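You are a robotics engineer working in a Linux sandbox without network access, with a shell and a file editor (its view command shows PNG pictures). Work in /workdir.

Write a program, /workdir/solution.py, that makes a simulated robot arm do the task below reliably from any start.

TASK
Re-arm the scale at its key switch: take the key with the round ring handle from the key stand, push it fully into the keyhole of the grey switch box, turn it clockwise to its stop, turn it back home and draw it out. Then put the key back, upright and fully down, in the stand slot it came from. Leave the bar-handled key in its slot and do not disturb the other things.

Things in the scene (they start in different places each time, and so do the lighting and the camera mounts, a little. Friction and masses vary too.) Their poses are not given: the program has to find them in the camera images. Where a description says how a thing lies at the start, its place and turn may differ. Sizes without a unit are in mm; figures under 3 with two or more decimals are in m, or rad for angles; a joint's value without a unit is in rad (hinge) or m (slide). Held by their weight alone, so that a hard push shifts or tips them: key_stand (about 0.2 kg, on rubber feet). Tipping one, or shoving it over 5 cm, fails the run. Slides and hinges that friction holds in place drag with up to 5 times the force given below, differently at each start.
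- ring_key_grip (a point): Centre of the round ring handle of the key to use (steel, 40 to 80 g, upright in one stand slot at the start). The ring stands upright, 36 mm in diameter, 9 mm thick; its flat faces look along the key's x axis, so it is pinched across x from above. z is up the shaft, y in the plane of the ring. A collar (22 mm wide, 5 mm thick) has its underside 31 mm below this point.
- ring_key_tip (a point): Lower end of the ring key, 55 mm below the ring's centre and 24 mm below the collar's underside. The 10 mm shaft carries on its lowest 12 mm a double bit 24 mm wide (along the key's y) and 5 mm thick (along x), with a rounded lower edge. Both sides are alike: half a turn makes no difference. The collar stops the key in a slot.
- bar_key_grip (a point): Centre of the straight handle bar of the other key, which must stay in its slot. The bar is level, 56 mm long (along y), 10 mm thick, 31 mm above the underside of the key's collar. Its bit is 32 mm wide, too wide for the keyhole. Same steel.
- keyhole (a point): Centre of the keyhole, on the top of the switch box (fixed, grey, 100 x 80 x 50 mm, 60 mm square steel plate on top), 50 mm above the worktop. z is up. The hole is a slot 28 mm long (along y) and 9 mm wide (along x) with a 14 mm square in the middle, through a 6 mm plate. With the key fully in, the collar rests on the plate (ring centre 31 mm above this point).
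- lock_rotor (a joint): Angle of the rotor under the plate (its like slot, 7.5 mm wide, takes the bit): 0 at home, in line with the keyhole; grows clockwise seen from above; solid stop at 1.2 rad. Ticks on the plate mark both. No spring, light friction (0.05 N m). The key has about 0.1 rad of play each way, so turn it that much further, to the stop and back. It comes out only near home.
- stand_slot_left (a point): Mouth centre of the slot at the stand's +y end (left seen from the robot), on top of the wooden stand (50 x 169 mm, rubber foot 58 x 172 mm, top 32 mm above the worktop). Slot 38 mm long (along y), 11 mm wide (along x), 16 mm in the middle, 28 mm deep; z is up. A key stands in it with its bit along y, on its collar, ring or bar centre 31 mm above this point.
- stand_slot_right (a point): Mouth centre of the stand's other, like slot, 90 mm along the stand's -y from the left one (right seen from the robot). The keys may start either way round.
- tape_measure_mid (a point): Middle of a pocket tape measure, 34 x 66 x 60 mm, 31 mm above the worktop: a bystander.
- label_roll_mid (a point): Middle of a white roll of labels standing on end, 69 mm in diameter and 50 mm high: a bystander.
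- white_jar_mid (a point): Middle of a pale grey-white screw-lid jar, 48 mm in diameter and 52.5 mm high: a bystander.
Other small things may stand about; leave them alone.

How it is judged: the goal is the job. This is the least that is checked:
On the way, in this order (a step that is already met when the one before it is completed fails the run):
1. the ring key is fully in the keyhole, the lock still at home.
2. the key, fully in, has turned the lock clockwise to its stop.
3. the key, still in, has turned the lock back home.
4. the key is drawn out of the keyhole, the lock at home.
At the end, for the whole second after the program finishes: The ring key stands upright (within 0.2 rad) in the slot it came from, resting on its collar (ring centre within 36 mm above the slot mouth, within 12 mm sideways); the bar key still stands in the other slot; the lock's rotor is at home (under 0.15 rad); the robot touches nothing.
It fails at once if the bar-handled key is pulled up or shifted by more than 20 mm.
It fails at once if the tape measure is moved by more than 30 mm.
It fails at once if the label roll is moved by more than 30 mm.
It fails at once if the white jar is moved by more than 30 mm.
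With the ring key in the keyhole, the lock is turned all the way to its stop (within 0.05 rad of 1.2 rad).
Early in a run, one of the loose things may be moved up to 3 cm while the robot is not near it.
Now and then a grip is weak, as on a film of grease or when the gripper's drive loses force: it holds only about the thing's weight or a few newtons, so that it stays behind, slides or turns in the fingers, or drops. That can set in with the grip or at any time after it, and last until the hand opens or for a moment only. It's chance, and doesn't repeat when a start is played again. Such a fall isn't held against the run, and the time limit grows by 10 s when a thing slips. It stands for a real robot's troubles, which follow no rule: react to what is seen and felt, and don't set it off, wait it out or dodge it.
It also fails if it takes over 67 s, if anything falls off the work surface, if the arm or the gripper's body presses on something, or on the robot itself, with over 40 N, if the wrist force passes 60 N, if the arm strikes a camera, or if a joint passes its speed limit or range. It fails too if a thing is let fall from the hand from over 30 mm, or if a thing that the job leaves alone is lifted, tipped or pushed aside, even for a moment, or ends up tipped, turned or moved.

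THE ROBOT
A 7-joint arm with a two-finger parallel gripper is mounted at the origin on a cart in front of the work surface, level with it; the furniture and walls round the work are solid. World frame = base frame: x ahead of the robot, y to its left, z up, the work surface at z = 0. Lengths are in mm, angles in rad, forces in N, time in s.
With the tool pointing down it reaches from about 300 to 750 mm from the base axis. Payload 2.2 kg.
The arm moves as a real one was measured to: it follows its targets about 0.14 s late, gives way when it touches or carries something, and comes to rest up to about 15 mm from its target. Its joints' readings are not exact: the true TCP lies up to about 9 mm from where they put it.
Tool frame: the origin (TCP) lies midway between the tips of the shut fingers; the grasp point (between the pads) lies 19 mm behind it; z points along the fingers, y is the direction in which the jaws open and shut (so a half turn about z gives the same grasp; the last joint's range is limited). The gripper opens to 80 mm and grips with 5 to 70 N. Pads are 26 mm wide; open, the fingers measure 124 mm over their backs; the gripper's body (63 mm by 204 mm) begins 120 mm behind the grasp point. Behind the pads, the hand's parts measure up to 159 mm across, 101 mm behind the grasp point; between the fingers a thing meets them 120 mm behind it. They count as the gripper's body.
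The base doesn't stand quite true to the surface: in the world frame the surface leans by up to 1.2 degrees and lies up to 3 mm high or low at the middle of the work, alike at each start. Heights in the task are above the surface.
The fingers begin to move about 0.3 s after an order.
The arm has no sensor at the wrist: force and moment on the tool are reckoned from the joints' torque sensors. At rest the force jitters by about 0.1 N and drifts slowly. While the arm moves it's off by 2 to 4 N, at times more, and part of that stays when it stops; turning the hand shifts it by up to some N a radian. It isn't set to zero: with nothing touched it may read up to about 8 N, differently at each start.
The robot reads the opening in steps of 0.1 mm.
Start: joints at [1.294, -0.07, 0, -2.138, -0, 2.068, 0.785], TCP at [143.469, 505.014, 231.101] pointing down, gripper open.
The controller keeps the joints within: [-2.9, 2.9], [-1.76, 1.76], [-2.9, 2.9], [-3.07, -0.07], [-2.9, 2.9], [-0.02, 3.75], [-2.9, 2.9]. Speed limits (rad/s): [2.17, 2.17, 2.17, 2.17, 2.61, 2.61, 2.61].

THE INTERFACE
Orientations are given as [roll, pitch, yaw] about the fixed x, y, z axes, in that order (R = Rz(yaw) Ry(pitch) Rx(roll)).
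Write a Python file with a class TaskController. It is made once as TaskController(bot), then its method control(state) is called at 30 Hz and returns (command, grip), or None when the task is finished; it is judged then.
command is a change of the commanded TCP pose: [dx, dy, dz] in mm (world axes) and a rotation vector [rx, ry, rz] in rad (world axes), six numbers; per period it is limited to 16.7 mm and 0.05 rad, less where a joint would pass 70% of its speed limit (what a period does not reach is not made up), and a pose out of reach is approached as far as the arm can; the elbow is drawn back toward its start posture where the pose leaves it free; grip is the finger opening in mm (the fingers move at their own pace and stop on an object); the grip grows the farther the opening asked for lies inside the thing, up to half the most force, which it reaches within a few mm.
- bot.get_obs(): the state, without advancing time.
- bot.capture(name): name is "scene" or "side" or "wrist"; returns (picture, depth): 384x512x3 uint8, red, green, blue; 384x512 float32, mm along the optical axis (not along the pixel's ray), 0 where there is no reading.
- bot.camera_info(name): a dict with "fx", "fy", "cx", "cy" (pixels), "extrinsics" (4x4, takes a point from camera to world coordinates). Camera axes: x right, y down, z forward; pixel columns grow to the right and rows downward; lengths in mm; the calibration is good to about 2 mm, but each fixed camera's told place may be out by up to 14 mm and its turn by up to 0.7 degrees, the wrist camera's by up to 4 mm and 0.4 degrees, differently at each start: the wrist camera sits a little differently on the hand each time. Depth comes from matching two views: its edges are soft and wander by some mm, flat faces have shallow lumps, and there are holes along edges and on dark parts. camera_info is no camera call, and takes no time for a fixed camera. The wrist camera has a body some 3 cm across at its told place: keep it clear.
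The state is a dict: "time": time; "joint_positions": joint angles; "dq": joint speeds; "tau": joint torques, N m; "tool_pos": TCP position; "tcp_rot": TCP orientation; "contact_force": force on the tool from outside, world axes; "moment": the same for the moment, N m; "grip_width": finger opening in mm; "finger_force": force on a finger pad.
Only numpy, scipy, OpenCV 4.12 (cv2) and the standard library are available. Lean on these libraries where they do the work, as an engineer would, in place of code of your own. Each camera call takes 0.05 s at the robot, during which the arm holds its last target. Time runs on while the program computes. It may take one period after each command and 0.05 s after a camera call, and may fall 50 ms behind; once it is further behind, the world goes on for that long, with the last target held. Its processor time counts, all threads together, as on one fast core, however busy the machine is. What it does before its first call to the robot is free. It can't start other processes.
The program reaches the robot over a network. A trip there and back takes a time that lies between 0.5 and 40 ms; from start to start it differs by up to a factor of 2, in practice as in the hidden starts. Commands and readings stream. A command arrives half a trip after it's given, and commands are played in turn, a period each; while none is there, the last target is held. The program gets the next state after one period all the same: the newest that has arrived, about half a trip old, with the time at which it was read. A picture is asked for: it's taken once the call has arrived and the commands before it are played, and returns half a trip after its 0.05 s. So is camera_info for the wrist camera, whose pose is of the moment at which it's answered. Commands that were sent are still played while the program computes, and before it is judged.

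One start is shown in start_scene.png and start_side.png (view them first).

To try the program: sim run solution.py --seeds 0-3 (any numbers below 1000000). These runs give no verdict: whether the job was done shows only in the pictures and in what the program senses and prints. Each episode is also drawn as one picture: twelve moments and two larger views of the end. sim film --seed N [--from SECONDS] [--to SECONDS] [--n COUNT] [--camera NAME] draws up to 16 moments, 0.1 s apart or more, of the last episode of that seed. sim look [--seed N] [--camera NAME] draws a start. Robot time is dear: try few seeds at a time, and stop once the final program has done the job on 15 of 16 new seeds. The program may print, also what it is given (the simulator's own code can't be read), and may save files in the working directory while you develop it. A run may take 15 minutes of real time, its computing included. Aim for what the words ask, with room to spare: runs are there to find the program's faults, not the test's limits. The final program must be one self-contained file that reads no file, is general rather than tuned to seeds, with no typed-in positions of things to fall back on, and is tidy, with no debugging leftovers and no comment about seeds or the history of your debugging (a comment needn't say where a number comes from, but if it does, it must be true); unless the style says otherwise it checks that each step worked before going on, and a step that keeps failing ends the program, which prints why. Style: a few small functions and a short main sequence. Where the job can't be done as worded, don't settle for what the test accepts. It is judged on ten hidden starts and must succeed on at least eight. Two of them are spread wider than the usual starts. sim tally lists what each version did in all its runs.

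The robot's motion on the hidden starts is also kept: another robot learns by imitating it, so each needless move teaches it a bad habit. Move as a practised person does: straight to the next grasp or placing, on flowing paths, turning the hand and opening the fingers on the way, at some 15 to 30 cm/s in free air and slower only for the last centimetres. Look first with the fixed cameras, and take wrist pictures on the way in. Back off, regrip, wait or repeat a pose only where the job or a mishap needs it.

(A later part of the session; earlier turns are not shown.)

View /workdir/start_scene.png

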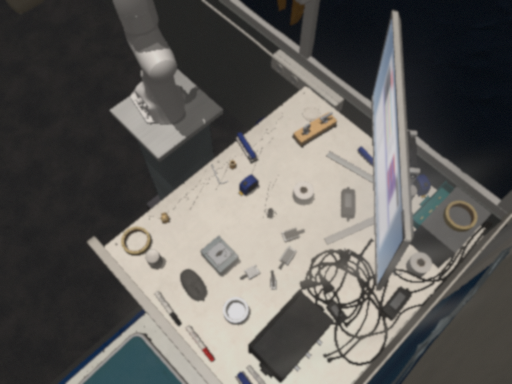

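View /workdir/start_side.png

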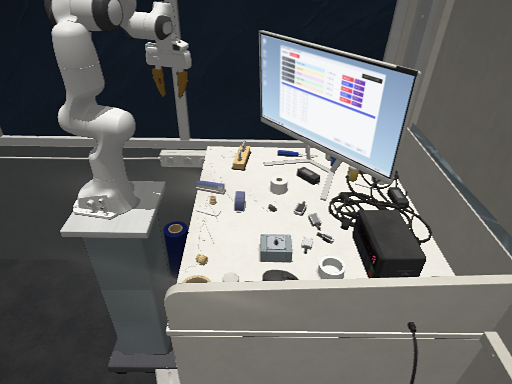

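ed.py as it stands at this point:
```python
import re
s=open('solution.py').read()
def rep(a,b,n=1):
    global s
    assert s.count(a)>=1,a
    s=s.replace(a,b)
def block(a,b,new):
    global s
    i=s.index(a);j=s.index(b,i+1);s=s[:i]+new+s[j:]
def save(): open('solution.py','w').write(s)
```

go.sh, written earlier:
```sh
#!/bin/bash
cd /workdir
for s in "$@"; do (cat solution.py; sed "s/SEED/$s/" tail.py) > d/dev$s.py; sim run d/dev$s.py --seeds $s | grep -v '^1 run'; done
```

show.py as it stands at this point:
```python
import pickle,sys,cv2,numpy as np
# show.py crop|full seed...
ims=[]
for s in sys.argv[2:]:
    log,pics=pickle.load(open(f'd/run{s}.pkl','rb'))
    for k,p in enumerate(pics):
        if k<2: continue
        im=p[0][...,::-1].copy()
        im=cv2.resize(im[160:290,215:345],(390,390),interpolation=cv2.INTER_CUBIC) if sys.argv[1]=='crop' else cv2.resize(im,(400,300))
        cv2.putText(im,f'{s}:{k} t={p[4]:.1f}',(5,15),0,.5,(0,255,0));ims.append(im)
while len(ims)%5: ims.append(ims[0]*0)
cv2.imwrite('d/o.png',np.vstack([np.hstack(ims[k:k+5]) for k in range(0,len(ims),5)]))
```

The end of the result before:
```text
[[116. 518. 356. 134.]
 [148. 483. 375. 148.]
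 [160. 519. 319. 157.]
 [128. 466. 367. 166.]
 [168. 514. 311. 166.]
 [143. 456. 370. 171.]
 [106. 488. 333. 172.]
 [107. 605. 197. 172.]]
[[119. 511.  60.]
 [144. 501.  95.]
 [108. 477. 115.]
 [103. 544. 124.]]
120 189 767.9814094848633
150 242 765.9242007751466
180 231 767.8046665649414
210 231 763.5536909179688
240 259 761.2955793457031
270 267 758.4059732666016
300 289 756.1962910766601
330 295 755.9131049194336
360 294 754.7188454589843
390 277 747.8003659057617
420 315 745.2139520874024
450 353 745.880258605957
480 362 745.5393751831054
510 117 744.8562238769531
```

```bash
cd /workdir; ./go.sh 116 148 107 119 > d/out.txt; grep -e ': ran' -e peaks -e ENTRY -e gap -e turn -e Done -e Stop -e GRIP -e Recov -e survey -e '] stand' -e pinch -e drawn -e Error d/out.txt
```

```text
seed 116: ran (25.05 s, 0.32 s of it while the program computed)
  peaks (forces smoothed over 0.04 s; joint_speed as a share of its limit): {'wrist_N': 13.73, 'joint_speed': 0.53}
    [0.0] survey 0.57 [450. 340.] 0.0 0.78 [ 495. -180.] 0.4 0.701 [ 498. -192.]
    [2.3] stand 0.611 [458.414 348.358  29.309] 0.023 {45: np.int64(331), -45: np.int64(0)}
    [5.0] pinch 7.07 35.0 [ 1.197  0.972 -0.188  0.003 -0.001  0.006]
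    [10.6] ENTRY [-0.782 -0.655]
    [11.2] gap 0.413 [ 0.741 -0.623  3.464 -0.    -0.002 -0.001]
    [13.4] turn -1.43 [-1.286 -0.411  3.353  0.006 -0.001  0.032] 0.606 35.475
    [15.6] turn 0.16 [-0.064  1.518  3.274  0.014 -0.003 -0.015] 0.202 35.025
    [19.6] stand slot 2.435 [458.259 391.844  28.659] 0.019 moved [ 1.559 -1.506  0.036]
    [20.2] stand slot 2.158 [458.113 392.171  28.723] 0.014 moved [-0.146  0.327 -0.005]
    [21.4] ENTRY [-0.018 -1.002]
    [22.1] gap 0.844 [ 0.207  0.841  3.548  0.    -0.002 -0.007]
    [23.6] Done.
seed 116 drawn, picture: /workdir/pics/film_42_116.png
seed 148: ran (25.55 s, 0.36 s of it while the program computed)
  peaks (forces smoothed over 0.04 s; joint_speed as a share of its limit): {'wrist_N': 14.6, 'joint_speed': 0.54}
    [0.0] survey 0.651 [430. 340.] -0.2 0.823 [ 400. -275.] 0.0 0.705 [ 397. -275.]
    [2.2] stand 0.606 [436.566 364.141  29.698] -0.146 {45: np.int64(317), -45: np.int64(0)}
    [4.8] pinch 7.07 35.0 [ 0.959  1.164 -0.675  0.003 -0.     0.005]
    [10.8] ENTRY [ 0.022 -0.117]
    [11.5] gap 0.617 [ 0.82  -0.426  3.404 -0.001 -0.003  0.   ]
    [13.6] turn -1.43 [-1.235  1.211  3.214  0.004 -0.005  0.032] 0.606 35.474
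    [15.8] turn 0.16 [ 1.166  0.878  3.303  0.01  -0.008 -0.015] 0.202 35.027
    [20.2] stand slot 1.843 [444.422 407.203  28.961] -0.148 moved [-0.451 -1.164  0.037]
    [20.8] stand slot 1.372 [444.34  407.609  29.238] -0.154 moved [-0.083  0.406 -0.006]
    [22.0] ENTRY [ 0.928 -0.566]
    [22.6] gap 1.204 [ 0.304  1.029  4.027  0.002 -0.002 -0.003]
    [24.1] Done.
seed 148 drawn, picture: /workdir/pics/film_43_148.png
seed 107: ran (24.08 s, 0.3 s of it while the program computed)
  peaks (forces smoothed over 0.04 s; joint_speed as a share of its limit): {'wrist_N': 15.92, 'joint_speed': 0.54}
    [0.0] survey 0.594 [580. 150.] 0.2 0.819 [ 415. -270.] 0.0 0.732 [ 397. -264.]
    [3.1] stand 0.618 [572.95  163.53   29.591] 0.253 {45: np.int64(0), -45: np.int64(267)}
    [5.5] pinch 6.969 35.0 [ 0.29   0.7   -1.479  0.004  0.     0.005]
    [10.4] ENTRY [-0.009  0.491]
    [11.0] gap 0.988 [ 1.024 -0.614  4.593 -0.001 -0.003  0.   ]
    [13.1] turn -1.43 [-0.747  0.276  4.293  0.004 -0.002  0.031] 0.606 35.18
    [15.3] turn 0.16 [ 0.792  0.96   4.227  0.01  -0.008 -0.015] 0.303 35.019
    [18.7] stand slot 2.704 [583.574 118.681  30.389] 0.25 moved [-0.612  1.217 -0.003]
    [19.4] stand slot 2.373 [583.652 118.649  29.973] 0.269 moved [ 0.078 -0.032  0.019]
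    [20.6] ENTRY [-0.285 -0.328]
    [21.2] gap 1.434 [ 1.173 -0.531  5.581 -0.003 -0.004  0.002]
    [22.7] Done.
seed 107 drawn, picture: /workdir/pics/film_44_107.png
seed 119: ran (22.64 s, 0.27 s of it while the program computed)
  peaks (forces smoothed over 0.04 s; joint_speed as a share of its limit): {'wrist_N': 11.72, 'joint_speed': 0.51}
    [0.0] survey 0.596 [480.  60.] -0.2 0.832 [ 545. -235.] -0.3 0.724 [ 566. -217.]
    [3.1] stand 0.523 [495.968  63.65   33.55 ] -0.257 {45: np.int64(0), -45: np.int64(285)}
    [5.4] pinch 7.07 35.0 [ 0.215  0.86  -1.712  0.005  0.001 -0.001]
    [9.6] ENTRY [-0.433  0.384]
    [10.2] gap 1.402 [ 0.699 -0.395  4.409 -0.001 -0.002 -0.   ]
    [12.3] turn -1.43 [-1.666  2.214  4.489 -0.002  0.003  0.023] 0.707 35.58
    [14.6] turn 0.16 [ 0.96   1.7    4.488 -0.001 -0.004 -0.022] 0.101 35.002
    [17.3] stand slot 3.141 [484.414  18.951  33.512] -0.25 moved [-0.125 -1.181  0.006]
    [17.9] stand slot 2.385 [484.36   19.169  33.581] -0.256 moved [-0.054  0.218 -0.006]
    [19.1] ENTRY [0.626 0.638]
    [19.7] gap 1.369 [ 1.954  0.164  4.7   -0.    -0.003  0.   ]
    [21.2] Done.
seed 119 drawn, picture: /workdir/pics/film_45_119.png
```

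View /workdir/pics/film_45_119.png

```bash
cd /workdir; grep -v '#DBG' solution.py
```

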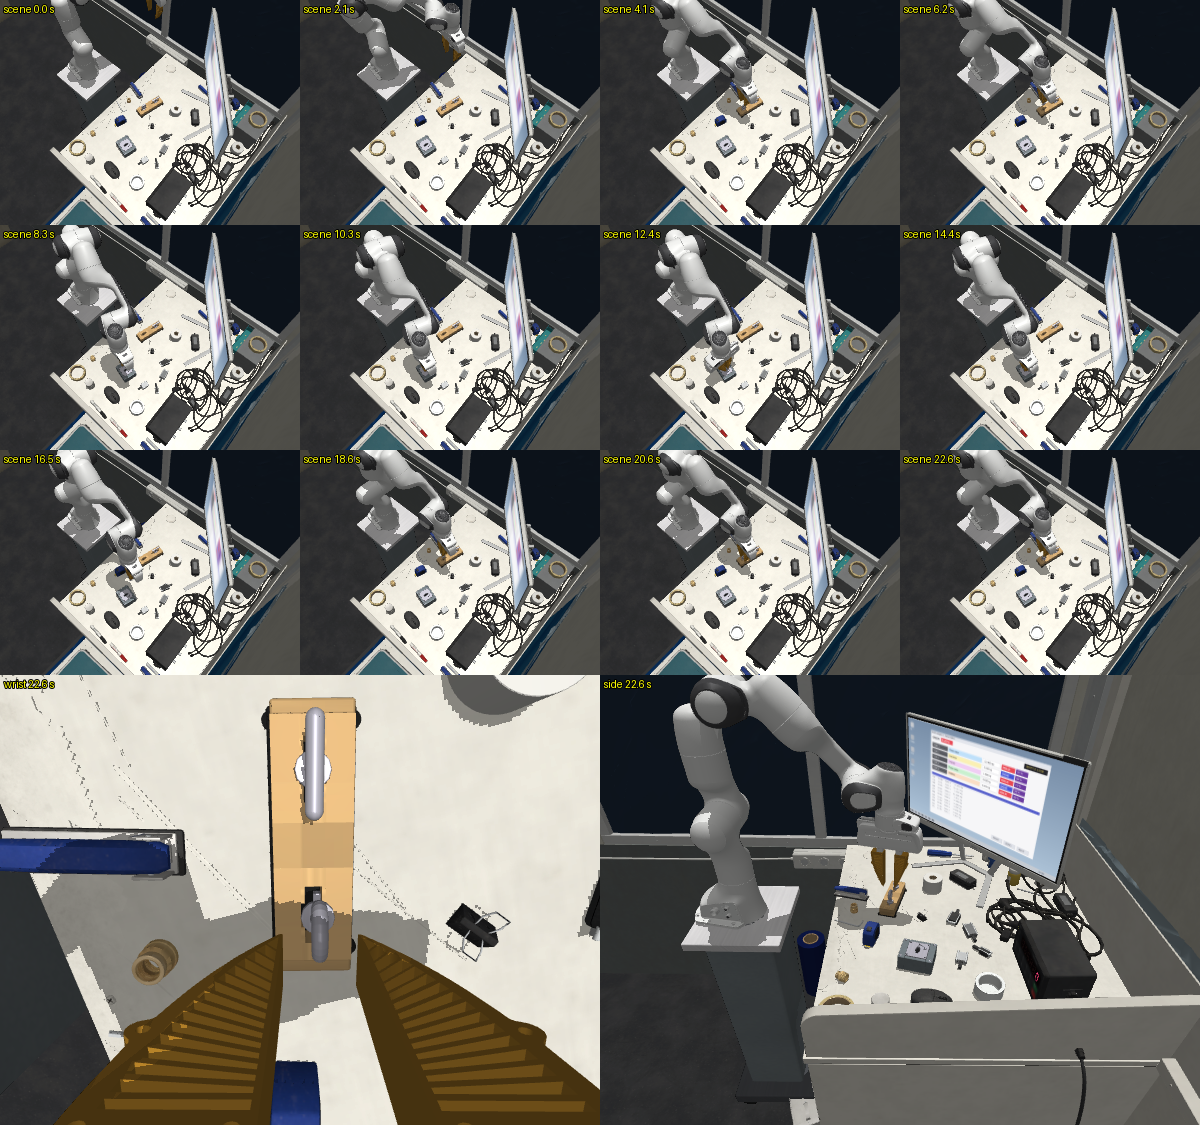

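```text
"""Re-arm the scale: fetch the ring key, work the key switch, put the key back."""
from collections import deque

import cv2
import numpy as np
from scipy.optimize import least_squares, minimize
from scipy.spatial.transform import Rotation

cv2.setNumThreads(1)

DT = 1 / 30
STAND = (50, 169, 32)           # size along x, y, z
BOX = (100, 80, 50)
SLOT_OFFSET = 45                # slot centre from the stand's middle
RING_HEIGHT = 31                # ring centre above the collar's underside
KEY_DEPTH = 24                  # tip below the collar's underside
CARRY_HEIGHT = 120              # collar over the worktop in transit
PRESS = 3                       # how far below its seat the key is aimed
GRASP_DEPTH = 17.5              # ring centre behind the TCP, with the fingertips clear of the collar
FINGER_FRONT = 10.5             # tool x of the fingers' ribbed side, as depth sees it
OPEN, SHUT = 36, 0
STOP_TURN, HOME_TURN = -1.43, 0.16   # the rotor's ends, plus the key's play and the pads' give
TRIES = 4


class Failed(Exception):
    """A step that could not be made to work."""


class Slipped(Failed):
    """The key has left the fingers."""


# ---------------------------------------------------------------- geometry

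def pose(position=(0, 0, 0), rotvec=(0, 0, 0)):
    T = np.eye(4)
    T[:3, :3], T[:3, 3] = Rotation.from_rotvec(rotvec).as_matrix(), position
    return T


def shift(y=0, z=0):
    return pose((0, y, z))


def apply(T, points):
    return points @ T[:3, :3].T + T[:3, 3]


def difference(a, b):
    """Shift and rotation vector, in world axes, that lead from pose b to pose a."""
    return np.r_[a[:3, 3] - b[:3, 3], Rotation.from_matrix(a[:3, :3] @ b[:3, :3].T).as_rotvec()]


def displaced(T, step):
    moved = pose(rotvec=step[3:]) @ T
    moved[:3, 3] = T[:3, 3] + step[:3]
    return moved


def tool_pose(state):
    return pose(state["tool_pos"], Rotation.from_euler("xyz", state["tcp_rot"]).as_rotvec())


def fit_plane(points):
    """Coefficients of z = a x + b y + c through most of the points."""
    near = np.abs(points[:, 2] - np.median(points[:, 2])) < 15
    A = np.c_[points[:, :2], np.ones(len(points))]
    for _ in range(5):
        plane = np.linalg.lstsq(A[near], points[near, 2], rcond=None)[0]
        error = points[:, 2] - A @ plane
        near = np.abs(error) < 2.5 * error[near].std()
    return plane


inv = np.linalg.inv
# A key's frame has its origin under the collar. PINCH is the gripping tool's pose in it.
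PINCH = pose((0, 0, RING_HEIGHT - GRASP_DEPTH), np.array([1, 1, 0]) * np.pi / np.sqrt(2))


# ------------------------------------------------------------------ vision

class View:
    """One picture, with its points in the world and their heights over the worktop."""

    def __init__(self, picture, depth, info, camera, tool=None):
        self.rgb, self.valid, self.camera, self.tool = np.float32(picture) + 1, depth > 0, camera, tool
        self.warmth = (self.rgb[..., 0] - self.rgb[..., 2]) / (self.rgb[..., 0] + self.rgb[..., 2])
        self.focal, self.centre = np.array([info["fx"], info["fy"]]), np.array([info["cx"], info["cy"]])
        K = np.array([[info["fx"], 0, info["cx"]], [0, info["fy"], info["cy"]], [0, 0, 1]])
        v, u = np.indices(depth.shape, np.float32)
        self.points = cv2.transform(cv2.merge([u * depth, v * depth, depth]),
                                    np.c_[camera[:3, :3] @ inv(K), camera[:3, 3]])
        few = self.points[::4, ::4][self.valid[::4, ::4]]
        self.plane = fit_plane(few[(np.abs(few[:, 2]) < 60) & (np.hypot(few[:, 0], few[:, 1]) < 800)])
        self.height = self.points[..., 2] - self.worktop(self.points[..., :2])
        self.height[~self.valid] = np.nan

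    def worktop(self, xy):
        return np.float32(xy[..., 0] * self.plane[0] + xy[..., 1] * self.plane[1] + self.plane[2])

    def height_of(self, T):
        return T[2, 3] - self.worktop(T[:2, 3])

    def frame(self, x, y, yaw, height):
        """Pose of a thing that stands square on the worktop."""
        lean = (self.plane[1], -self.plane[0], 0)
        return pose((x, y, self.worktop(np.array([x, y])) + height), lean) @ pose(rotvec=(0, 0, yaw))

    def sample(self, image, points):
        """Values of an image where a 2-D array of world points appears in it."""
        seen = apply(inv(self.camera), points)
        pixels = seen[..., :2] / seen[..., 2:] * self.focal + self.centre
        return cv2.remap(image, np.float32(pixels), None, cv2.INTER_LINEAR)


def find_block(view, evidence, size, centre, reach, yaws, cell):
    """Best place of a block's top in an image of evidence from -1 to 1: (score, pose)."""
    steps = np.arange(-reach, reach, cell, dtype=float)
    grid = np.dstack(np.meshgrid(centre[0] + steps, centre[1] + steps))
    plan = view.sample(np.float32(evidence), np.dstack([grid, view.worktop(grid) + size[2]]))
    half = int((np.hypot(*size[:2]) / 2 + 15) / cell)
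    x, y = np.meshgrid(*[np.arange(-half, half + 1) * cell] * 2)
    found = []
    for yaw in yaws:
        c, s = np.cos(yaw), np.sin(yaw)
        out = np.maximum(np.abs(c * x + s * y) - size[0] / 2, np.abs(c * y - s * x) - size[1] / 2)
        top, rim = out < 0, (out > 0) & (out < 12)
        _, score, _, (u, v) = cv2.minMaxLoc(cv2.filter2D(plan, -1, np.float32(top / top.sum() - rim / rim.sum())))
        found.append((score / 2, *grid[v, u], yaw))
    score, *place = max(found)
    return score, view.frame(*place, size[2])


def outline(corners):
    """Points along a counter-clockwise polygon, each with its outward normal."""
    edges = []
    for a, b in zip(np.array(corners, float), np.roll(corners, -1, 0)):
        length = np.linalg.norm(b - a)
        along = (b - a) / length
        edges += [[*(a + d * along), 0, along[1], -along[0], 0] for d in np.linspace(1, length - 1, int(length) - 1)]
    return np.array(edges)


def fit_edges(view, image, edges, guess, gap):
    """Slide and turn a pose until the image rises most across the edges: (mean rise, pose)."""
    pairs = np.stack([edges[:, :3] - gap * edges[:, 3:], edges[:, :3] + gap * edges[:, 3:]])

    def placed(p):
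        return guess @ pose((p[0], p[1], 0), (0, 0, p[2] / 40))

    def cost(p):
        inner, outer = view.sample(image, apply(placed(p), pairs))
        return -np.nansum(outer - inner) / len(edges)

    start = min(([x, y, 0] for x in (-3, -1.5, 0, 1.5, 3) for y in (-4.5, -3, -1.5, 0, 1.5, 3, 4.5)), key=cost)
    best = minimize(cost, start, method="Nelder-Mead",
                    options={"initial_simplex": start + np.eye(4, 3), "xatol": 0.08, "fatol": 1})
    return -best.fun, placed(best.x)


def cross_outline(width, length, middle):
    half = np.array([(middle, -middle), (middle, middle), (width, middle),
                     (width, length), (-width, length), (-width, middle)]) / 2
    return outline(np.vstack([half, -half]))


SCREW_EDGES = [[x + 2 * np.cos(a), y + 2 * np.sin(a), 0, np.cos(a), np.sin(a), 0]
               for x in (-26, 26) for y in (-26, 26) for a in np.arange(12) * np.pi / 6]
PLATE_EDGES = np.vstack([cross_outline(9, 28, 14), SCREW_EDGES])
SLOT_EDGES = cross_outline(11, 38, 16)
STAND_EDGES = outline(np.array([(1, -1), (1, 1), (-1, 1), (-1, -1)]) * STAND[:2] / 2)


def heading(T):
    return np.arctan2(T[1, 0], T[0, 0])


def fixed_view(bot, name):
    info = bot.camera_info(name)
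    return View(*bot.capture(name), info, info["extrinsics"])


def block_evidence(view):
    """Where a fixed camera sees what could be the stand, and what could be the box."""
    warmth = view.warmth - np.median(view.warmth[np.abs(view.height) < 8])
    wood = (warmth > 0.1) & (view.height > 12) & (view.height < 90)
    grey = (np.abs(warmth) < 0.25) & (np.abs(view.height - BOX[2]) < 18)
    return 2.0 * wood - 1, 2.0 * grey - 1


def survey(bot):
    """Rough poses of the stand's and the box's tops, from the fixed cameras."""
    above, side = fixed_view(bot, "scene"), fixed_view(bot, "side")
    (stand_score, stand), (box_score, box) = (
        find_block(above, evidence, size, (300, 0), 560, np.arange(-1.5, 1.6, 0.1), 5)
        for evidence, size in zip(block_evidence(above), (STAND, BOX)))
    if min(stand_score, box_score) < 0.3:
        raise Failed("the key stand and the switch box are not both to be seen")
    score, second = find_block(side, block_evidence(side)[1], BOX, box[:2, 3], 120, [heading(box)], 3)
    if score > 0.5:
        box[:2, 3] = (box[:2, 3] + second[:2, 3]) / 2
    # The worktop is nearer to level and to z = 0 than these cameras can tell.
    return [pose((*top[:2, 3], size[2]), (0, 0, heading(top))) for top, size in ((stand, STAND), (box, BOX))]


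def block_near(view, size, guess):
    """A block's top, from the depth in a wrist picture; what is hidden counts neither way."""
    evidence = np.where(view.height < size[2] + 12, np.sign(view.height - 0.7 * size[2]), 0)
    score, top = find_block(view, evidence, size, guess[:2, 3], 160, heading(guess) + np.arange(-0.36, 0.37, 0.04), 2.5)
    return top


class Socket:
    """A hole that takes the key: the keyhole or a slot of the stand."""

    def __init__(self, name, top, size, offset, edges):
        self.name, self.size, self.offset, self.edges = name, size, offset, edges
        self.mouth = top @ shift(y=offset)

    def locate(self, view, search):
        """Fit the hole's dark outline, after searching for its block if it may be far off."""
        guess = self.mouth
        if search:
            guess = block_near(view, self.size, guess @ shift(y=-self.offset)) @ shift(y=self.offset)
        guess = view.frame(*guess[:2, 3], heading(guess), self.size[2])
        hidden = cv2.dilate(np.uint8(view.height > self.size[2] + 6), np.ones((7, 7))) > 0
        brightness = np.sqrt(view.rgb[..., 1])
        contrast, self.mouth = fit_edges(view, np.where(hidden, np.nan, brightness), self.edges, guess, 0.9)
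        if contrast < 0.4:
            self.mouth = guess


def fit_ring(view, expected, reach):
    """Pose of the key whose ring is seen within reach of the expected ring's plane, or None."""
    steel = cv2.erode(np.uint8(view.warmth < 0.3), np.ones((3, 3))) > 0
    points = apply(inv(expected), view.points[steel & (view.height > 15)]) - (0, 0, RING_HEIGHT)
    points = points[(np.abs(points - (0, 0, 5)) < (reach, 28, 25)).all(axis=1)]
    if len(points) < 60:
        return None

    def off_ring(centre, points):
        x, y, z = np.moveaxis(points - centre, -1, 0)
        return np.hypot(np.hypot(y, np.maximum(z, 0)) - 13.5, x) - 4.5

    crown = np.median(points[points[:, 2] >= np.median(points[:, 2]), 0])
    centres = np.array([(crown, y, z) for y in range(-14, 15, 2) for z in range(-26, 9, 2)])
    few = points[::len(points) // 60]
    votes = (np.abs(off_ring(centres[:, None], few)) < 1.5) & (few[:, 2] > centres[:, 2:] + 4)
    centre = centres[votes.sum(axis=1).argmax()]
    fit = least_squares(off_ring, centre, args=[points[points[:, 2] > centre[2] + 5]],
                        loss="cauchy", f_scale=0.5, xtol=1e-3)
    on_ring = np.abs(fit.fun) < 1.5
    return expected @ pose(fit.x) if on_ring.sum() > 80 and on_ring.mean() > 0.6 else None


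def standing_key(view, socket):
    """The ring key's pose if it stands fully down in the socket, else None."""
    key = fit_ring(view, socket.mouth, 10)
    return key if key is not None and abs(view.height_of(key) - socket.size[2]) < 4 else None


def find_ring_slot(view, stand):
    """The slot with the taller handle, and the pose of the ring key in it."""
    drop = np.where(view.height < STAND[2] + 8, 1 - np.clip(view.height / STAND[2], 0.3, 1), np.nan)
    _, stand = fit_edges(view, drop, STAND_EDGES, block_near(view, STAND, stand), 2.5)
    points = apply(inv(stand), view.points[view.height > STAND[2]])
    tall = {y: np.sum((np.abs(points - (0, y, RING_HEIGHT + 16)) < (10, 20, 6)).all(axis=1))
            for y in (SLOT_OFFSET, -SLOT_OFFSET)}
    slot = Socket("stand slot", stand, STAND, max(tall, key=tall.get), SLOT_EDGES)
    key = standing_key(view, slot)
    if key is None:
        raise Failed("no ring key is seen in the stand")
    return slot, key


def find_hold(view, last, floor):
    """The tool's pose in the frame of the key it holds; what is not seen above the floor stays as it last was."""
    key = fit_ring(view, view.tool @ inv(PINCH), 3)
    if key is None:
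        return last
    _, y, z = (inv(key) @ view.tool @ inv(PINCH))[:3, 3]
    points = apply(inv(key), view.points[view.height > floor + 5])
    bit = points[(np.abs(points - (0, 0, -16)) < (3, 40, 6)).all(axis=1)]
    swing = difference(last, PINCH)[3]
    if len(bit) > 5:
        aside = np.percentile(bit[:, 1], 90) - 11.5
        swing = -aside / (RING_HEIGHT + 13) if abs(aside) > 2 else 0
    return pose((0, 0, RING_HEIGHT), (swing, 0, 0)) @ shift(y, z - RING_HEIGHT) @ PINCH


# ------------------------------------------------------------------ motion

class Robot:
    """Overlapping smooth strokes, tracked by a loop that cancels the arm's lag and friction."""

    UNIT = np.repeat([1, 0.006], 3)     # a millimetre, and the angle that counts as much

    def __init__(self, bot):
        self.bot, self.info = bot, bot.camera_info("wrist")
        self.state = bot.get_obs()
        self.tool = self.goal = self.command = tool_pose(self.state)
        self.mount = inv(self.tool) @ self.info["extrinsics"]
        self.path = deque([self.tool] * 5, maxlen=5)
        self.strokes, self.trim, self.speed = [], np.zeros(6), np.zeros(6)
        self.grip = 80
        self.hold = PINCH           # the tool's pose in the key's frame
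        self.ring_width = np.inf    # the opening on the ring with no torque on it
        self.holding = False
        self.gentle = False         # bound the downward push
        self.seated = False         # the key rests in a hole, so the loop must not wind up

    def read(self, state):
        tool, elapsed = tool_pose(state), state["time"] - self.state["time"]
        if elapsed > 0:
            self.speed = difference(tool, self.tool) / elapsed
        self.state, self.tool = state, tool

    def look(self):
        picture, depth = self.bot.capture("wrist")
        self.read(self.bot.get_obs())
        tool = displaced(self.tool, -0.05 * self.speed)
        return View(picture, depth, self.info, tool @ self.mount, tool)

    def calibrate(self):
        """Shift the wrist camera's told place until the fingers' faces are seen where they are."""
        view = self.look()
        x, y, z = apply(inv(view.tool), view.points[view.valid]).T
        side = np.abs(y) - self.state["grip_width"] / 2
        finger = (z > -60) & (z < -15) & (np.abs(x) < 25)
        front = np.median(x[finger & (side > 5) & (side < 20)]) - FINGER_FRONT
        pad = finger & (np.abs(side) < 7) & (np.abs(x - front) < 6)
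        middle = (np.median(y[pad & (y > 0)]) + np.median(y[pad & (y < 0)])) / 2
        self.mount = pose((-front, -middle, 0)) @ self.mount

    def step(self):
        """The command for one period."""
        self.strokes = [(span, u + rate, rate) for span, u, rate in self.strokes if u + rate < 1]
        wanted = self.goal
        for span, u, _ in reversed(self.strokes):
            wanted = displaced(wanted, span * (u ** 3 * (10 - 15 * u + 6 * u * u) - 1))
        self.path.append(wanted)
        due, _, before, speed = (difference(self.path[i + 1], self.path[i]) / DT for i in range(4))
        error = difference(self.path[0], self.tool)
        if not self.seated:
            stuck = np.exp(-np.abs(self.speed) / (3 * self.UNIT))
            self.trim += (4 + 4 * stuck) * DT * np.clip(error, -3 * self.UNIT, 3 * self.UNIT)
            self.trim = np.clip(self.trim, -15 * self.UNIT, 15 * self.UNIT)
        lead = 0.07 * speed + 0.011 * (speed - before) / DT
        target = displaced(wanted, lead + 0.6 * error + 0.06 * (due - self.speed) + self.trim)
        if self.gentle:     # the arm is a spring: a target close below it bounds the push
            excess = max(0, self.tool[2, 3] - 11 - target[2, 3])
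            target[2, 3] += excess
            self.trim[2] = max(self.trim[2], -2)
        step = difference(target, self.command)
        step /= max(1, np.linalg.norm(step[:3]) / 16, np.linalg.norm(step[3:]) / 0.049)
        self.command = displaced(self.command, step)
        return step, self.grip

    def wait(self, seconds, until=lambda: False):
        """Let time pass, watching the grip and the load; True as soon as the condition is met."""
        for _ in range(round(seconds / DT)):
            if self.holding and self.state["grip_width"] < 2:
                raise Slipped("the key has left the fingers")
            if abs(self.state["contact_force"][2]) > 45:
                raise Failed("the hand is jammed")
            if until():
                return True
            yield
        return until()

    def move(self, goal, seconds=None, share=1.0):
        """Start a stroke to the goal, and return when that share of its time is over."""
        span = difference(goal, self.goal)
        seconds = seconds or 0.6 + max(np.linalg.norm(span[:3]) / 230, np.linalg.norm(span[3:]))
        self.strokes.append((span, 0, DT / seconds))
        self.goal = goal
        yield from self.wait(share * seconds)

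    def halt(self):
        for _ in range(10):
            self.strokes = [(span, u, 0.75 * rate) for span, u, rate in self.strokes]
            yield
        self.goal, self.strokes = self.path[-1], []

    def near(self, sideways, upward):
        error = difference(self.tool, self.goal)
        return np.hypot(*error[:2]) < sideways and abs(error[2]) < upward

    def squeezing(self):
        return self.state["finger_force"] > 25


# --------------------------------------------------------------------- job

def let_go(robot):
    """Ease off whatever the arm pushes with, and open the fingers."""
    robot.grip, robot.holding = OPEN, False
    yield from robot.move(robot.tool, 0.3)
    if not (yield from robot.wait(2, lambda: robot.state["grip_width"] > 16)):
        raise Failed("the fingers do not open")
    robot.seated = robot.gentle = False


def pinch(robot, key, seconds):
    """Bring the open fingers round the ring and shut them until they are felt to squeeze it."""
    yield from robot.move(key @ PINCH, seconds, 0.85)
    yield from robot.wait(1, lambda: robot.near(2.5, 5))
    for _ in range(TRIES):
        robot.grip = SHUT
        yield from robot.wait(1, robot.squeezing)
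        yield from robot.wait(0.07)
        if robot.squeezing() and 5 < robot.state["grip_width"] < 10:
            robot.ring_width = min(robot.ring_width, robot.state["grip_width"])
            robot.hold, robot.holding, robot.seated = PINCH, True, True
            return
        yield from let_go(robot)
    raise Failed("the fingers get no grip on the ring")


def regrip(robot, key):
    yield from let_go(robot)
    yield from pinch(robot, key, 0.5)


def firm(robot):
    """Whether the fingers squeeze and the key sits in them as it was gripped."""
    slip = difference(robot.hold, PINCH)
    return robot.squeezing() and np.linalg.norm(slip[:3]) < 5 and abs(slip[3]) < 0.08


def inspect(robot, socket):
    """A wrist picture over a socket, which also tells how the key sits in the fingers."""
    view = robot.look()
    robot.hold = find_hold(view, robot.hold, socket.size[2])
    return view


def lower(robot, socket, seconds):
    """Lower the key with a bounded push; whether it is then seen to rest on its collar."""
    yield from robot.move(socket.mouth @ shift(z=-PRESS) @ robot.hold, seconds, 0.25)
    robot.gentle = True
    yield from robot.wait(seconds, lambda: robot.near(5, PRESS + 3) and robot.speed[2] > -5)
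    view = inspect(robot, socket)
    gap = view.height_of(view.tool @ inv(robot.hold)) - socket.size[2]
    robot.seated = robot.gentle = gap < 2.5
    return robot.seated


def line_up(robot, socket):
    """Move the key over the hole, and correct its way down by a closer look."""
    yield from robot.move(socket.mouth @ shift(z=KEY_DEPTH + 34) @ robot.hold, 0.75, 0.65)
    socket.locate(inspect(robot, socket), search=False)
    yield from robot.move(socket.mouth @ shift(z=KEY_DEPTH + 22) @ robot.hold, 0.6, 0)


def insert(robot, socket):
    for _ in range(TRIES):
        yield from line_up(robot, socket)
        if (yield from lower(robot, socket, 2.1)):
            return
    raise Failed(f"the key does not go into the {socket.name}")


def draw(robot, socket):
    """Lift the key out; if it slides in the fingers, set it back and grip it anew."""
    for _ in range(TRIES):
        robot.seated = robot.gentle = False
        yield from robot.move(robot.goal @ shift(z=socket.size[2] - CARRY_HEIGHT), 1.0, 0.65)
        inspect(robot, socket)
        if firm(robot):
            return
        if not (yield from lower(robot, socket, 1.8)):
            yield from insert(robot, socket)
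        yield from regrip(robot, socket.mouth)
    raise Failed("the key keeps sliding in the fingers")


def carry(robot, socket):
    """Bring the key over the socket, just far enough along for the camera to see the hole."""
    yield from robot.move(socket.mouth @ shift(-10, CARRY_HEIGHT - socket.size[2]) @ PINCH, share=0.93)
    socket.locate(inspect(robot, socket), search=True)


def recover(robot, sockets):
    """Find the key that has left the fingers and grip it again; returns the socket it is in."""
    yield from robot.halt()
    yield from let_go(robot)
    socket = min(sockets, key=lambda s: np.linalg.norm(difference(s.mouth, robot.tool)[:2]))
    yield from robot.move(socket.mouth @ shift(z=CARRY_HEIGHT - socket.size[2]) @ PINCH)
    key = standing_key(robot.look(), socket)
    if key is None:
        raise Failed("the key has fallen")
    yield from pinch(robot, key, 1.0)
    return socket


def transfer(robot, source, target):
    """Take the gripped key from one socket to the other."""
    at = source
    for _ in range(TRIES):
        try:
            yield from draw(robot, at)
            yield from carry(robot, target)
            return (yield from insert(robot, target))
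        except Slipped as mishap:
            print("Recovering:", mishap)
            at = yield from recover(robot, (source, target))
            if at is target:
                return
    raise Failed("the key keeps slipping out")


def turn(robot, lock, angle, least, most):
    """Turn the key until its torque pries the fingers apart by between least and most mm."""
    for _ in range(TRIES):
        key = lock.mouth @ pose(rotvec=(0, 0, angle))
        goal = key @ shift(z=-PRESS) @ robot.hold
        yield from robot.move(goal, 0.3 + 1.1 * abs(difference(goal, robot.goal)[5]))
        yield from robot.wait(0.3, lambda: abs(robot.speed[5]) < 0.05)
        spread = robot.state["grip_width"] - robot.ring_width
        if not firm(robot) or spread > most:
            yield from regrip(robot, key)
        elif spread < least:
            angle += 0.04 * np.sign(angle)
        else:
            return
    raise Failed("the lock does not turn to its end")


def job(robot):
    stand, box = survey(robot.bot)
    robot.calibrate()

    yield from robot.move(stand @ pose((-25, 35, 115)) @ PINCH, share=0.92)
    view = robot.look()
    slot, key = find_ring_slot(view, stand)
    lock = Socket("keyhole", view.frame(*box[:2, 3], heading(box), BOX[2]), BOX, 0, PLATE_EDGES)
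    robot.grip = OPEN
    yield from robot.move(key @ shift(z=55) @ PINCH, 1.0, 0.5)
    yield from pinch(robot, key, 1.1)

    yield from transfer(robot, slot, lock)
    if not firm(robot):
        yield from regrip(robot, lock.mouth)
    yield from turn(robot, lock, STOP_TURN, 0.35, 2)
    yield from turn(robot, lock, HOME_TURN, -1, 1)
    yield from robot.move(lock.mouth @ robot.hold, 0.5, 0.8)

    yield from transfer(robot, lock, slot)
    yield from let_go(robot)
    yield from robot.move(robot.goal @ shift(z=-60), 0.9)
    if standing_key(robot.look(), slot) is None:
        raise Failed("the key does not stand in its slot")
    print("Done.")


class TaskController:
    def __init__(self, bot):
        self.robot = Robot(bot)
        self.job = job(self.robot)

    def control(self, state):
        self.robot.read(state)
        try:
            next(self.job)
        except StopIteration:
            return None
        except Failed as reason:
            print("Stopped:", reason)
            return None
        return self.robot.step()
```

```bash
cd /workdir; python3 - <<'E'
from ed import *
rep("OPEN, SHUT = 36, 0","OPEN, SHUT = 32, 0")
rep("abs(aside) > 2 ","abs(aside) > 2.5 ")
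rep('''            excess = max(0, self.tool[2, 3] - 11 - target[2, 3])
            target[2, 3] += excess
''','''            target[2, 3] = max(target[2, 3], self.tool[2, 3] - 11)
''')
block('    def step','        if self.gentle','''    def advance(self):
        """Extend the path by one period of the running minimum-jerk strokes."""
        self.strokes = [(span, u + rate, rate) for span, u, rate in self.strokes if u + rate < 1]
        wanted = self.goal
        for span, u, _ in reversed(self.strokes):
            wanted = displaced(wanted, span * (u ** 3 * (10 - 15 * u + 6 * u * u) - 1))
        self.path.append(wanted)

    def step(self):
        """The command for one period: a lead on the newest path point, and a PID loop on the oldest."""
        self.advance()
        due, _, before, speed = (difference(self.path[i + 1], self.path[i]) / DT for i in range(4))
        error = difference(self.path[0], self.tool)
        if not self.seated:
            stuck = np.exp(-np.abs(self.speed) / (3 * self.UNIT))
            self.trim += self.KI * (1 + stuck) * DT * np.clip(error, -3 * self.UNIT, 3 * self.UNIT)
            self.trim = np.clip(self.trim, -15 * self.UNIT, 15 * self.UNIT)
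        lead = self.KV * speed + self.KA * (speed - before) / DT
        target = displaced(self.path[-1], lead + self.KP * error + self.KD * (due - self.speed) + self.trim)
''')
rep("counts as much\n","counts as much\n    KP, KI, KD, KV, KA = 0.6, 4, 0.06, 0.07, 0.011\n")
rep('''def heading(T):
    return np.arctan2(T[1, 0], T[0, 0])


''','')
rep("def tool_pose",'''def heading(T):
    return np.arctan2(T[1, 0], T[0, 0])


def tool_pose''')
rep("inv = np.linalg.inv\n","");rep("from scipy.optimize","from numpy.linalg import inv\nfrom scipy.optimize")
block("    score, top = find_block(view, evidence, size, guess","class Socket",'''    yaws = heading(guess) + np.arange(-0.4, 0.41, 0.04)
    return find_block(view, evidence, size, guess[:2, 3], 160, yaws, 2.5)[1]


''')
rep('''contrast, self.mouth = fit_edges(view, np.where(hidden, np.nan, brightness), self.edges, guess, 0.9)
''','''contrast, fitted = fit_edges(view, np.where(hidden, np.nan, brightness), self.edges, guess, 0.9)
        self.mouth = fitted if contrast > 0.4 else guess
''')
rep('''        if contrast < 0.4:
            self.mouth = guess
''','')
rep('''    if len(bit) > 5:
''','''    if len(bit) > 5:    # the bit's near edge shows whether the key has swung about the ring
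''')
rep("def off_ring(centre, points):\n",'def off_ring(centre, points):\n        """Distance from the upper half of the ring, a torus."""\n')
save()
t=open('tail.py').read()
t+='''
if 'swing' in 'FAULT':
    _pi=pinch
    def pinch(robot,key,sec):
        if 'sw' not in _F: _F['sw']=1;key=key@pose((0,0,31),(.16 if 'swing+' in 'FAULT' else -.16,0,0))@shift(z=-31)
        yield from _pi(robot,key,sec)
if 'moved' in 'FAULT':
    _ca=carry
    def carry(robot,s):
        if s.offset: s.mouth=pose((8,29,0) if 'movedy' in 'FAULT' else (-28,-10,0))@s.mouth
        yield from _ca(robot,s)
'''
open('tail.py','w').write(t)
E
cat > st.py <<'E'
import pickle,sys
from solution import *
for s in sys.argv[1:]:
    log=pickle.load(open(f'd/run{s}.pkl','rb'))[0];y=np.unwrap([heading(tool_pose(l[0])) for l in log]);k=y.argmin();w=np.array([l[0]['grip_width'] for l in log]);m=np.array([l[0]['moment'][2] for l in log])
    i=[j for j in range(k-80,k) if .12<y[j]-y[k]<.35];print(s,'width sliding %.2f stop %.2f  torque rise %.2f'%(np.median(w[i]),w[k],m[k]-np.median(m[i])))
E
python3 st.py 3 4 5 6 7 8 20 21 22 23 24 25 26 27 107 116 119 148
(FAULT=swing+,movedy ./go.sh 26; FAULT=swing-,movedx ./go.sh 21; FAULT=drop ./go.sh 23) > d/out.txt;  grep -v -e 'drawn' -e printed -e calib -e '] ring' d/out.txt
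```

```text
3 width sliding 7.27 stop 7.58  torque rise 0.42
4 width sliding 7.17 stop 7.58  torque rise 0.36
5 width sliding 7.27 stop 7.58  torque rise 0.42
6 width sliding 7.37 stop 7.58  torque rise 0.39
7 width sliding 7.27 stop 7.68  torque rise 0.35
8 width sliding 7.17 stop 7.68  torque rise 0.36
20 width sliding 7.37 stop 7.58  torque rise 0.19
21 width sliding 7.27 stop 7.68  torque rise 0.73
22 width sliding 7.27 stop 7.68  torque rise 0.52
23 width sliding 7.17 stop 7.58  torque rise 0.07
24 width sliding 7.37 stop 7.58  torque rise 0.29
25 width sliding 7.37 stop 7.58  torque rise 0.35
26 width sliding 7.37 stop 7.68  torque rise 0.46
27 width sliding 7.17 stop 7.47  torque rise 0.35
107 width sliding 7.27 stop 7.58  torque rise 0.05
116 width sliding 7.27 stop 7.68  torque rise 0.40
119 width sliding 7.27 stop 7.78  torque rise 0.54
148 width sliding 7.27 stop 7.68  torque rise 0.40
seed 26: ran (29.66 s, 0.38 s of it while the program computed)
  peaks (forces smoothed over 0.04 s; joint_speed as a share of its limit): {'wrist_N': 21.56, 'joint_speed': 0.52}
    [0.0] survey 0.604 [395. 275.] -0.2 0.815 [ 555. -190.] 0.0 0.668 [ 549. -223.]
    [2.3] stand 0.627 [398.817 269.877  30.205] -0.17 {45: np.int64(302), -45: np.int64(0)}
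    [4.6] pinch 7.07 35.0 [-0.373  0.583 -0.554  0.005  0.001 -0.   ]
    [8.1] keyhole 2.224 [ 554.707 -209.619   55.631] 0.142 moved [ 0.207 -3.119  0.022]
    [8.7] keyhole 1.865 [ 554.599 -209.225   55.607] 0.142 moved [-0.109  0.394  0.   ]
    [9.9] ENTRY [-0.27   0.481]
    [11.4] bit 7 -5.581
    [11.4] gap 22.891 [ 0.489  0.232 25.236 -0.    -0.002  0.   ]
    [12.0] bit 12 -6.343
    [12.0] keyhole 1.545 [ 555.392 -209.527   55.958] 0.139 moved [ 0.794 -0.303 -0.004]
    [13.3] ENTRY [-0.107  0.089]
    [13.9] gap 0.761 [ 0.737 -0.124  3.093  0.001 -0.001 -0.   ]
    [13.9] SEATFORCE 3.625
    [15.9] pinch 7.07 35.0 [ 0.059 -0.159  0.073 -0.002 -0.001 -0.001]
    [17.9] turn -1.43 [-2.821  1.098  2.96  -0.012  0.007  0.025] 0.606 35.577
    [20.2] turn 0.16 [-0.612  1.802  3.089 -0.006 -0.004 -0.024] 0.303 35.078
    [21.2] bit 63 -0.724
    [24.2] bit 55 -0.274
    [24.2] stand slot 0.966 [407.985 312.664  29.439] -0.143 moved [ 1.051 -3.061  0.026]
    [24.8] bit 61 -0.642
    [24.8] stand slot 1.418 [407.296 312.452  29.735] -0.15 moved [-0.688 -0.213 -0.006]
    [26.0] ENTRY [-0.3    0.217]
    [26.7] gap 0.962 [ 0.688  0.652  3.511  0.    -0.003  0.   ]
    [26.7] SEATFORCE 6.139
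    [28.2] Done.
seed 21: ran (28.09 s, 0.34 s of it while the program computed)
  peaks (forces smoothed over 0.04 s; joint_speed as a share of its limit): {'wrist_N': 12.41, 'joint_speed': 0.52}
    [0.0] survey 0.631 [500. 175.] -0.2 0.81 [ 535. -185.] -0.3 0.806 [ 511. -206.]
    [2.8] stand 0.602 [494.768 176.336  33.38 ] -0.194 {45: np.int64(0), -45: np.int64(216)}
    [5.2] pinch 7.07 35.0 [ 1.128 -0.03  -1.731 -0.002  0.001 -0.   ]
    [5.8] bit 76 7.276
    [7.8] ENTRY [ 0.169 -0.186]
    [8.2] gap 1.761 [ 0.252 -0.092  2.992 -0.001 -0.001  0.   ]
    [8.2] SEATFORCE -1.241
    [10.1] pinch 7.07 35.0 [ 0.058  0.143  0.047  0.002 -0.002  0.003]
    [10.8] bit 55 -0.192
    [12.8] bit 60 -0.364
    [12.8] keyhole 2.298 [ 523.354 -195.149   55.78 ] -0.296 moved [ 0.354 -2.149  0.004]
    [13.4] bit 79 0.642
    [13.4] keyhole 1.724 [ 523.485 -195.676   55.739] -0.287 moved [ 0.13  -0.527  0.009]
    [14.6] ENTRY [-0.585  0.503]
    [15.3] gap 0.846 [ 0.526 -0.32   3.375 -0.001 -0.001 -0.001]
    [15.3] SEATFORCE 1.794
    [17.4] turn -1.43 [-1.504  1.51   3.711  0.     0.002  0.034] 0.505 35.329
    [19.6] turn 0.16 [ 0.702  2.053  3.566  0.005 -0.003 -0.011] 0.202 35.042
    [20.7] bit 69 0.287
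    [22.6] bit 63 0.366
    [22.6] stand slot 3.697 [485.639 130.648  33.576] -0.196 moved [ 0.068 -1.539 -0.002]
    [23.3] bit 61 0.311
    [23.3] stand slot 3.219 [485.475 131.22   33.54 ] -0.195 moved [-0.163  0.572  0.001]
    [24.5] ENTRY [1.014 1.092]
    [25.1] gap 0.747 [ 0.878  0.268  3.759 -0.    -0.002  0.   ]
    [25.1] SEATFORCE 4.61
    [26.6] Done.
seed 23: ran (10.51 s, 0.23 s of it while the program computed)
  peaks (forces smoothed over 0.04 s; joint_speed as a share of its limit): {'wrist_N': 2.01, 'joint_speed': 0.27}
    [0.0] survey 0.633 [395. 280.] -0.1 0.823 [ 505. -150.] -0.2 0.75 [ 484. -174.]
    [2.2] stand 0.586 [383.384 279.118  33.966] -0.142 {45: np.int64(300), -45: np.int64(0)}
    [4.5] pinch 6.969 35.0 [-0.699  0.65  -0.709  0.003  0.002 -0.004]
    [5.2] bit 59 0.036
    [6.5] INJECT drop
    [6.9] GRIP 11.845 8.282
    [7.2] GRIP 0.0 9.999
    [7.5] GRIP 0.0 6.565
    [7.6] Recovering: the key has left the fingers
    [7.8] GRIP 0.0 0.505
    [9.1] Stopped: the key has fallen
```

```bash
cd /workdir; python3 - <<'E'
from ed import *
rep('''    return pose((0, 0, RING_HEIGHT), (swing''','''    elif view.height_of(key) > floor + KEY_DEPTH + 6:
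        swing = max(swing, 0.17)    # far enough for the ring to hide the bit
    return pose((0, 0, RING_HEIGHT), (swing''')
block('def turn','def job','''def turn(robot, lock, angle, to_stop):
    """Turn the key. Its torque pries the fingers apart: a little at the stop, much if it stays behind."""
    sliding_width = robot.ring_width + 0.4
    for _ in range(TRIES):
        key = lock.mouth @ pose(rotvec=(0, 0, angle))
        goal = key @ shift(z=-PRESS) @ robot.hold
        seconds = 0.3 + 1.1 * abs(difference(goal, robot.goal)[5])
        yield from robot.move(goal, seconds, 0.6)
        sliding_width = min(sliding_width, robot.state["grip_width"])
        yield from robot.wait(0.4 * seconds)
        yield from robot.wait(0.3, lambda: abs(robot.speed[5]) < 0.05)
        width = robot.state["grip_width"]
        print("turn", angle, difference(robot.tool, goal), sliding_width, width)  #DBG
        if not firm(robot) or width > robot.ring_width + (2 if to_stop else 1):
            yield from regrip(robot, key)
        elif to_stop and width < sliding_width + 0.15:
            angle -= 0.04
        else:
            return
    raise Failed("the lock does not turn " + ("to its stop" if to_stop else "back home"))


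''')
rep("STOP_TURN, 0.35, 2)","STOP_TURN, to_stop=True)");rep("HOME_TURN, -1, 1)","HOME_TURN, to_stop=False)");rep("-1.43, 0.16","-1.45, 0.16")
save()
E
FAULT=swing+,turn ./go.sh 6 | grep -e ': ran' -e peaks -e gap -e turn -e Done -e Stop -e pinch -e Error
cp solution.py d/with_prints.py; sed -i '/#DBG/d' solution.py; wc -l solution.py; sim run solution.py --seeds 1000-1015
```

```text
seed 6: ran (31.37 s, 0.33 s of it while the program computed)
  peaks (forces smoothed over 0.04 s; joint_speed as a share of its limit): {'wrist_N': 11.71, 'joint_speed': 0.53}
    [4.8] pinch 6.969 35.0 [-1.383  0.181 -0.276  0.005  0.001 -0.   ]
    [7.7] gap 0.159 [ 1.775  1.684  1.345  0.003 -0.003  0.   ]
    [9.6] pinch 6.969 34.999 [ 0.845  0.106 -0.747 -0.002 -0.    -0.   ]
    [15.7] gap -0.379 [ 0.611  0.083  2.069  0.    -0.002 -0.004]
    [16.2] INJECT turn
    [17.9] turn -1.45 [0.157 0.421 1.991 0.005 0.001 0.014] 7.369 9.09
    [19.4] pinch 8.282 33.773 [-0.517  1.522 -0.674 -0.002  0.002  0.006]
    [19.8] turn -1.45 [-0.593  1.423  2.288 -0.001  0.001  0.007] 7.369 8.181
    [22.0] turn 0.16 [ 0.656  1.462  2.306 -0.001 -0.002 -0.026] 7.07 7.07
    [28.4] gap 0.128 [ 0.807  0.501  2.512  0.    -0.003  0.003]
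    [29.9] Done.
582 solution.py
seed 1000: ran (24.31 s, 0.2 s of it while the program computed)
  peaks (forces smoothed over 0.04 s; joint_speed as a share of its limit): {'wrist_N': 12.69, 'joint_speed': 0.53}
  printed:
    Done.
seed 1001: ran (22.98 s, 0.27 s of it while the program computed)
  peaks (forces smoothed over 0.04 s; joint_speed as a share of its limit): {'wrist_N': 15.02, 'joint_speed': 0.53}
  printed:
    Done.
seed 1002: ran (22.97 s, 0.21 s of it while the program computed)
  peaks (forces smoothed over 0.04 s; joint_speed as a share of its limit): {'wrist_N': 16.85, 'joint_speed': 0.54}
  printed:
    Done.
seed 1003: ran (22.54 s, 0.31 s of it while the program computed)
  peaks (forces smoothed over 0.04 s; joint_speed as a share of its limit): {'wrist_N': 14.96, 'joint_speed': 0.54}
  printed:
    Done.
seed 1004: ran (24.53 s, 0.21 s of it while the program computed)
  peaks (forces smoothed over 0.04 s; joint_speed as a share of its limit): {'wrist_N': 15.4, 'joint_speed': 0.54}
  printed:
    Done.
seed 1005: ran (23.89 s, 0.26 s of it while the program computed)
  peaks (forces smoothed over 0.04 s; joint_speed as a share of its limit): {'wrist_N': 11.42, 'joint_speed': 0.53}
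  printed:
    Done.
seed 1006: ran (24.04 s, 0.27 s of it while the program computed)
  peaks (forces smoothed over 0.04 s; joint_speed as a share of its limit): {'wrist_N': 14.65, 'joint_speed': 0.54}
  printed:
    Done.
seed 1007: ran (24.03 s, 0.2 s of it while the program computed)
  peaks (forces smoothed over 0.04 s; joint_speed as a share of its limit): {'wrist_N': 14.36, 'joint_speed': 0.53}
  printed:
    Done.
seed 1008: ran (22.92 s, 0.21 s of it while the program computed)
  peaks (forces smoothed over 0.04 s; joint_speed as a share of its limit): {'wrist_N': 11.39, 'joint_speed': 0.53}
  printed:
    Done.
seed 1009: ran (23.61 s, 0.22 s of it while the program computed)
  peaks (forces smoothed over 0.04 s; joint_speed as a share of its limit): {'wrist_N': 13.69, 'joint_speed': 0.53}
  printed:
    Done.
seed 1010: ran (23.96 s, 0.22 s of it while the program computed)
  peaks (forces smoothed over 0.04 s; joint_speed as a share of its limit): {'wrist_N': 15.87, 'joint_speed': 0.54}
  printed:
    Done.
seed 1011: ran (24.93 s, 0.25 s of it while the program computed)
  peaks (forces smoothed over 0.04 s; joint_speed as a share of its limit): {'wrist_N': 12.14, 'joint_speed': 0.53}
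  printed:
    Done.
seed 1012: ran (24.06 s, 0.21 s of it while the program computed)
  peaks (forces smoothed over 0.04 s; joint_speed as a share of its limit): {'wrist_N': 14.02, 'joint_speed': 0.54}
  printed:
    Done.
seed 1013: ran (23.58 s, 0.26 s of it while the program computed)
  peaks (forces smoothed over 0.04 s; joint_speed as a share of its limit): {'wrist_N': 10.95, 'joint_speed': 0.51}
  printed:
    Done.
seed 1014: ran (22.97 s, 0.31 s of it while the program computed)
  peaks (forces smoothed over 0.04 s; joint_speed as a share of its limit): {'wrist_N': 10.44, 'joint_speed': 0.52}
  printed:
    Done.
seed 1015: ran (24.02 s, 0.26 s of it while the program computed)
  peaks (forces smoothed over 0.04 s; joint_speed as a share of its limit): {'wrist_N': 15.06, 'joint_speed': 0.53}
  printed:
    Done.
seed 1000 drawn, picture: /workdir/pics/film_65_1000.png
seed 1001 drawn, picture: /workdir/pics/film_65_1001.png
seed 1002 drawn, picture: /workdir/pics/film_65_1002.png
seed 1003 drawn, picture: /workdir/pics/film_65_1003.png
seed 1004 drawn, picture: /workdir/pics/film_65_1004.png
seed 1005 drawn, picture: /workdir/pics/film_65_1005.png
seed 1006 drawn, picture: /workdir/pics/film_65_1006.png
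seed 1007 drawn, picture: /workdir/pics/film_65_1007.png
seed 1008 drawn, picture: /workdir/pics/film_65_1008.png
seed 1009 drawn, picture: /workdir/pics/film_65_1009.png
seed 1010 drawn, picture: /workdir/pics/film_65_1010.png
seed 1011 drawn, picture: /workdir/pics/film_65_1011.png
seed 1012 drawn, picture: /workdir/pics/film_65_1012.png
seed 1013 drawn, picture: /workdir/pics/film_65_1013.png
seed 1014 drawn, picture: /workdir/pics/film_65_1014.png
seed 1015 drawn, picture: /workdir/pics/film_65_1015.png
16 run
```

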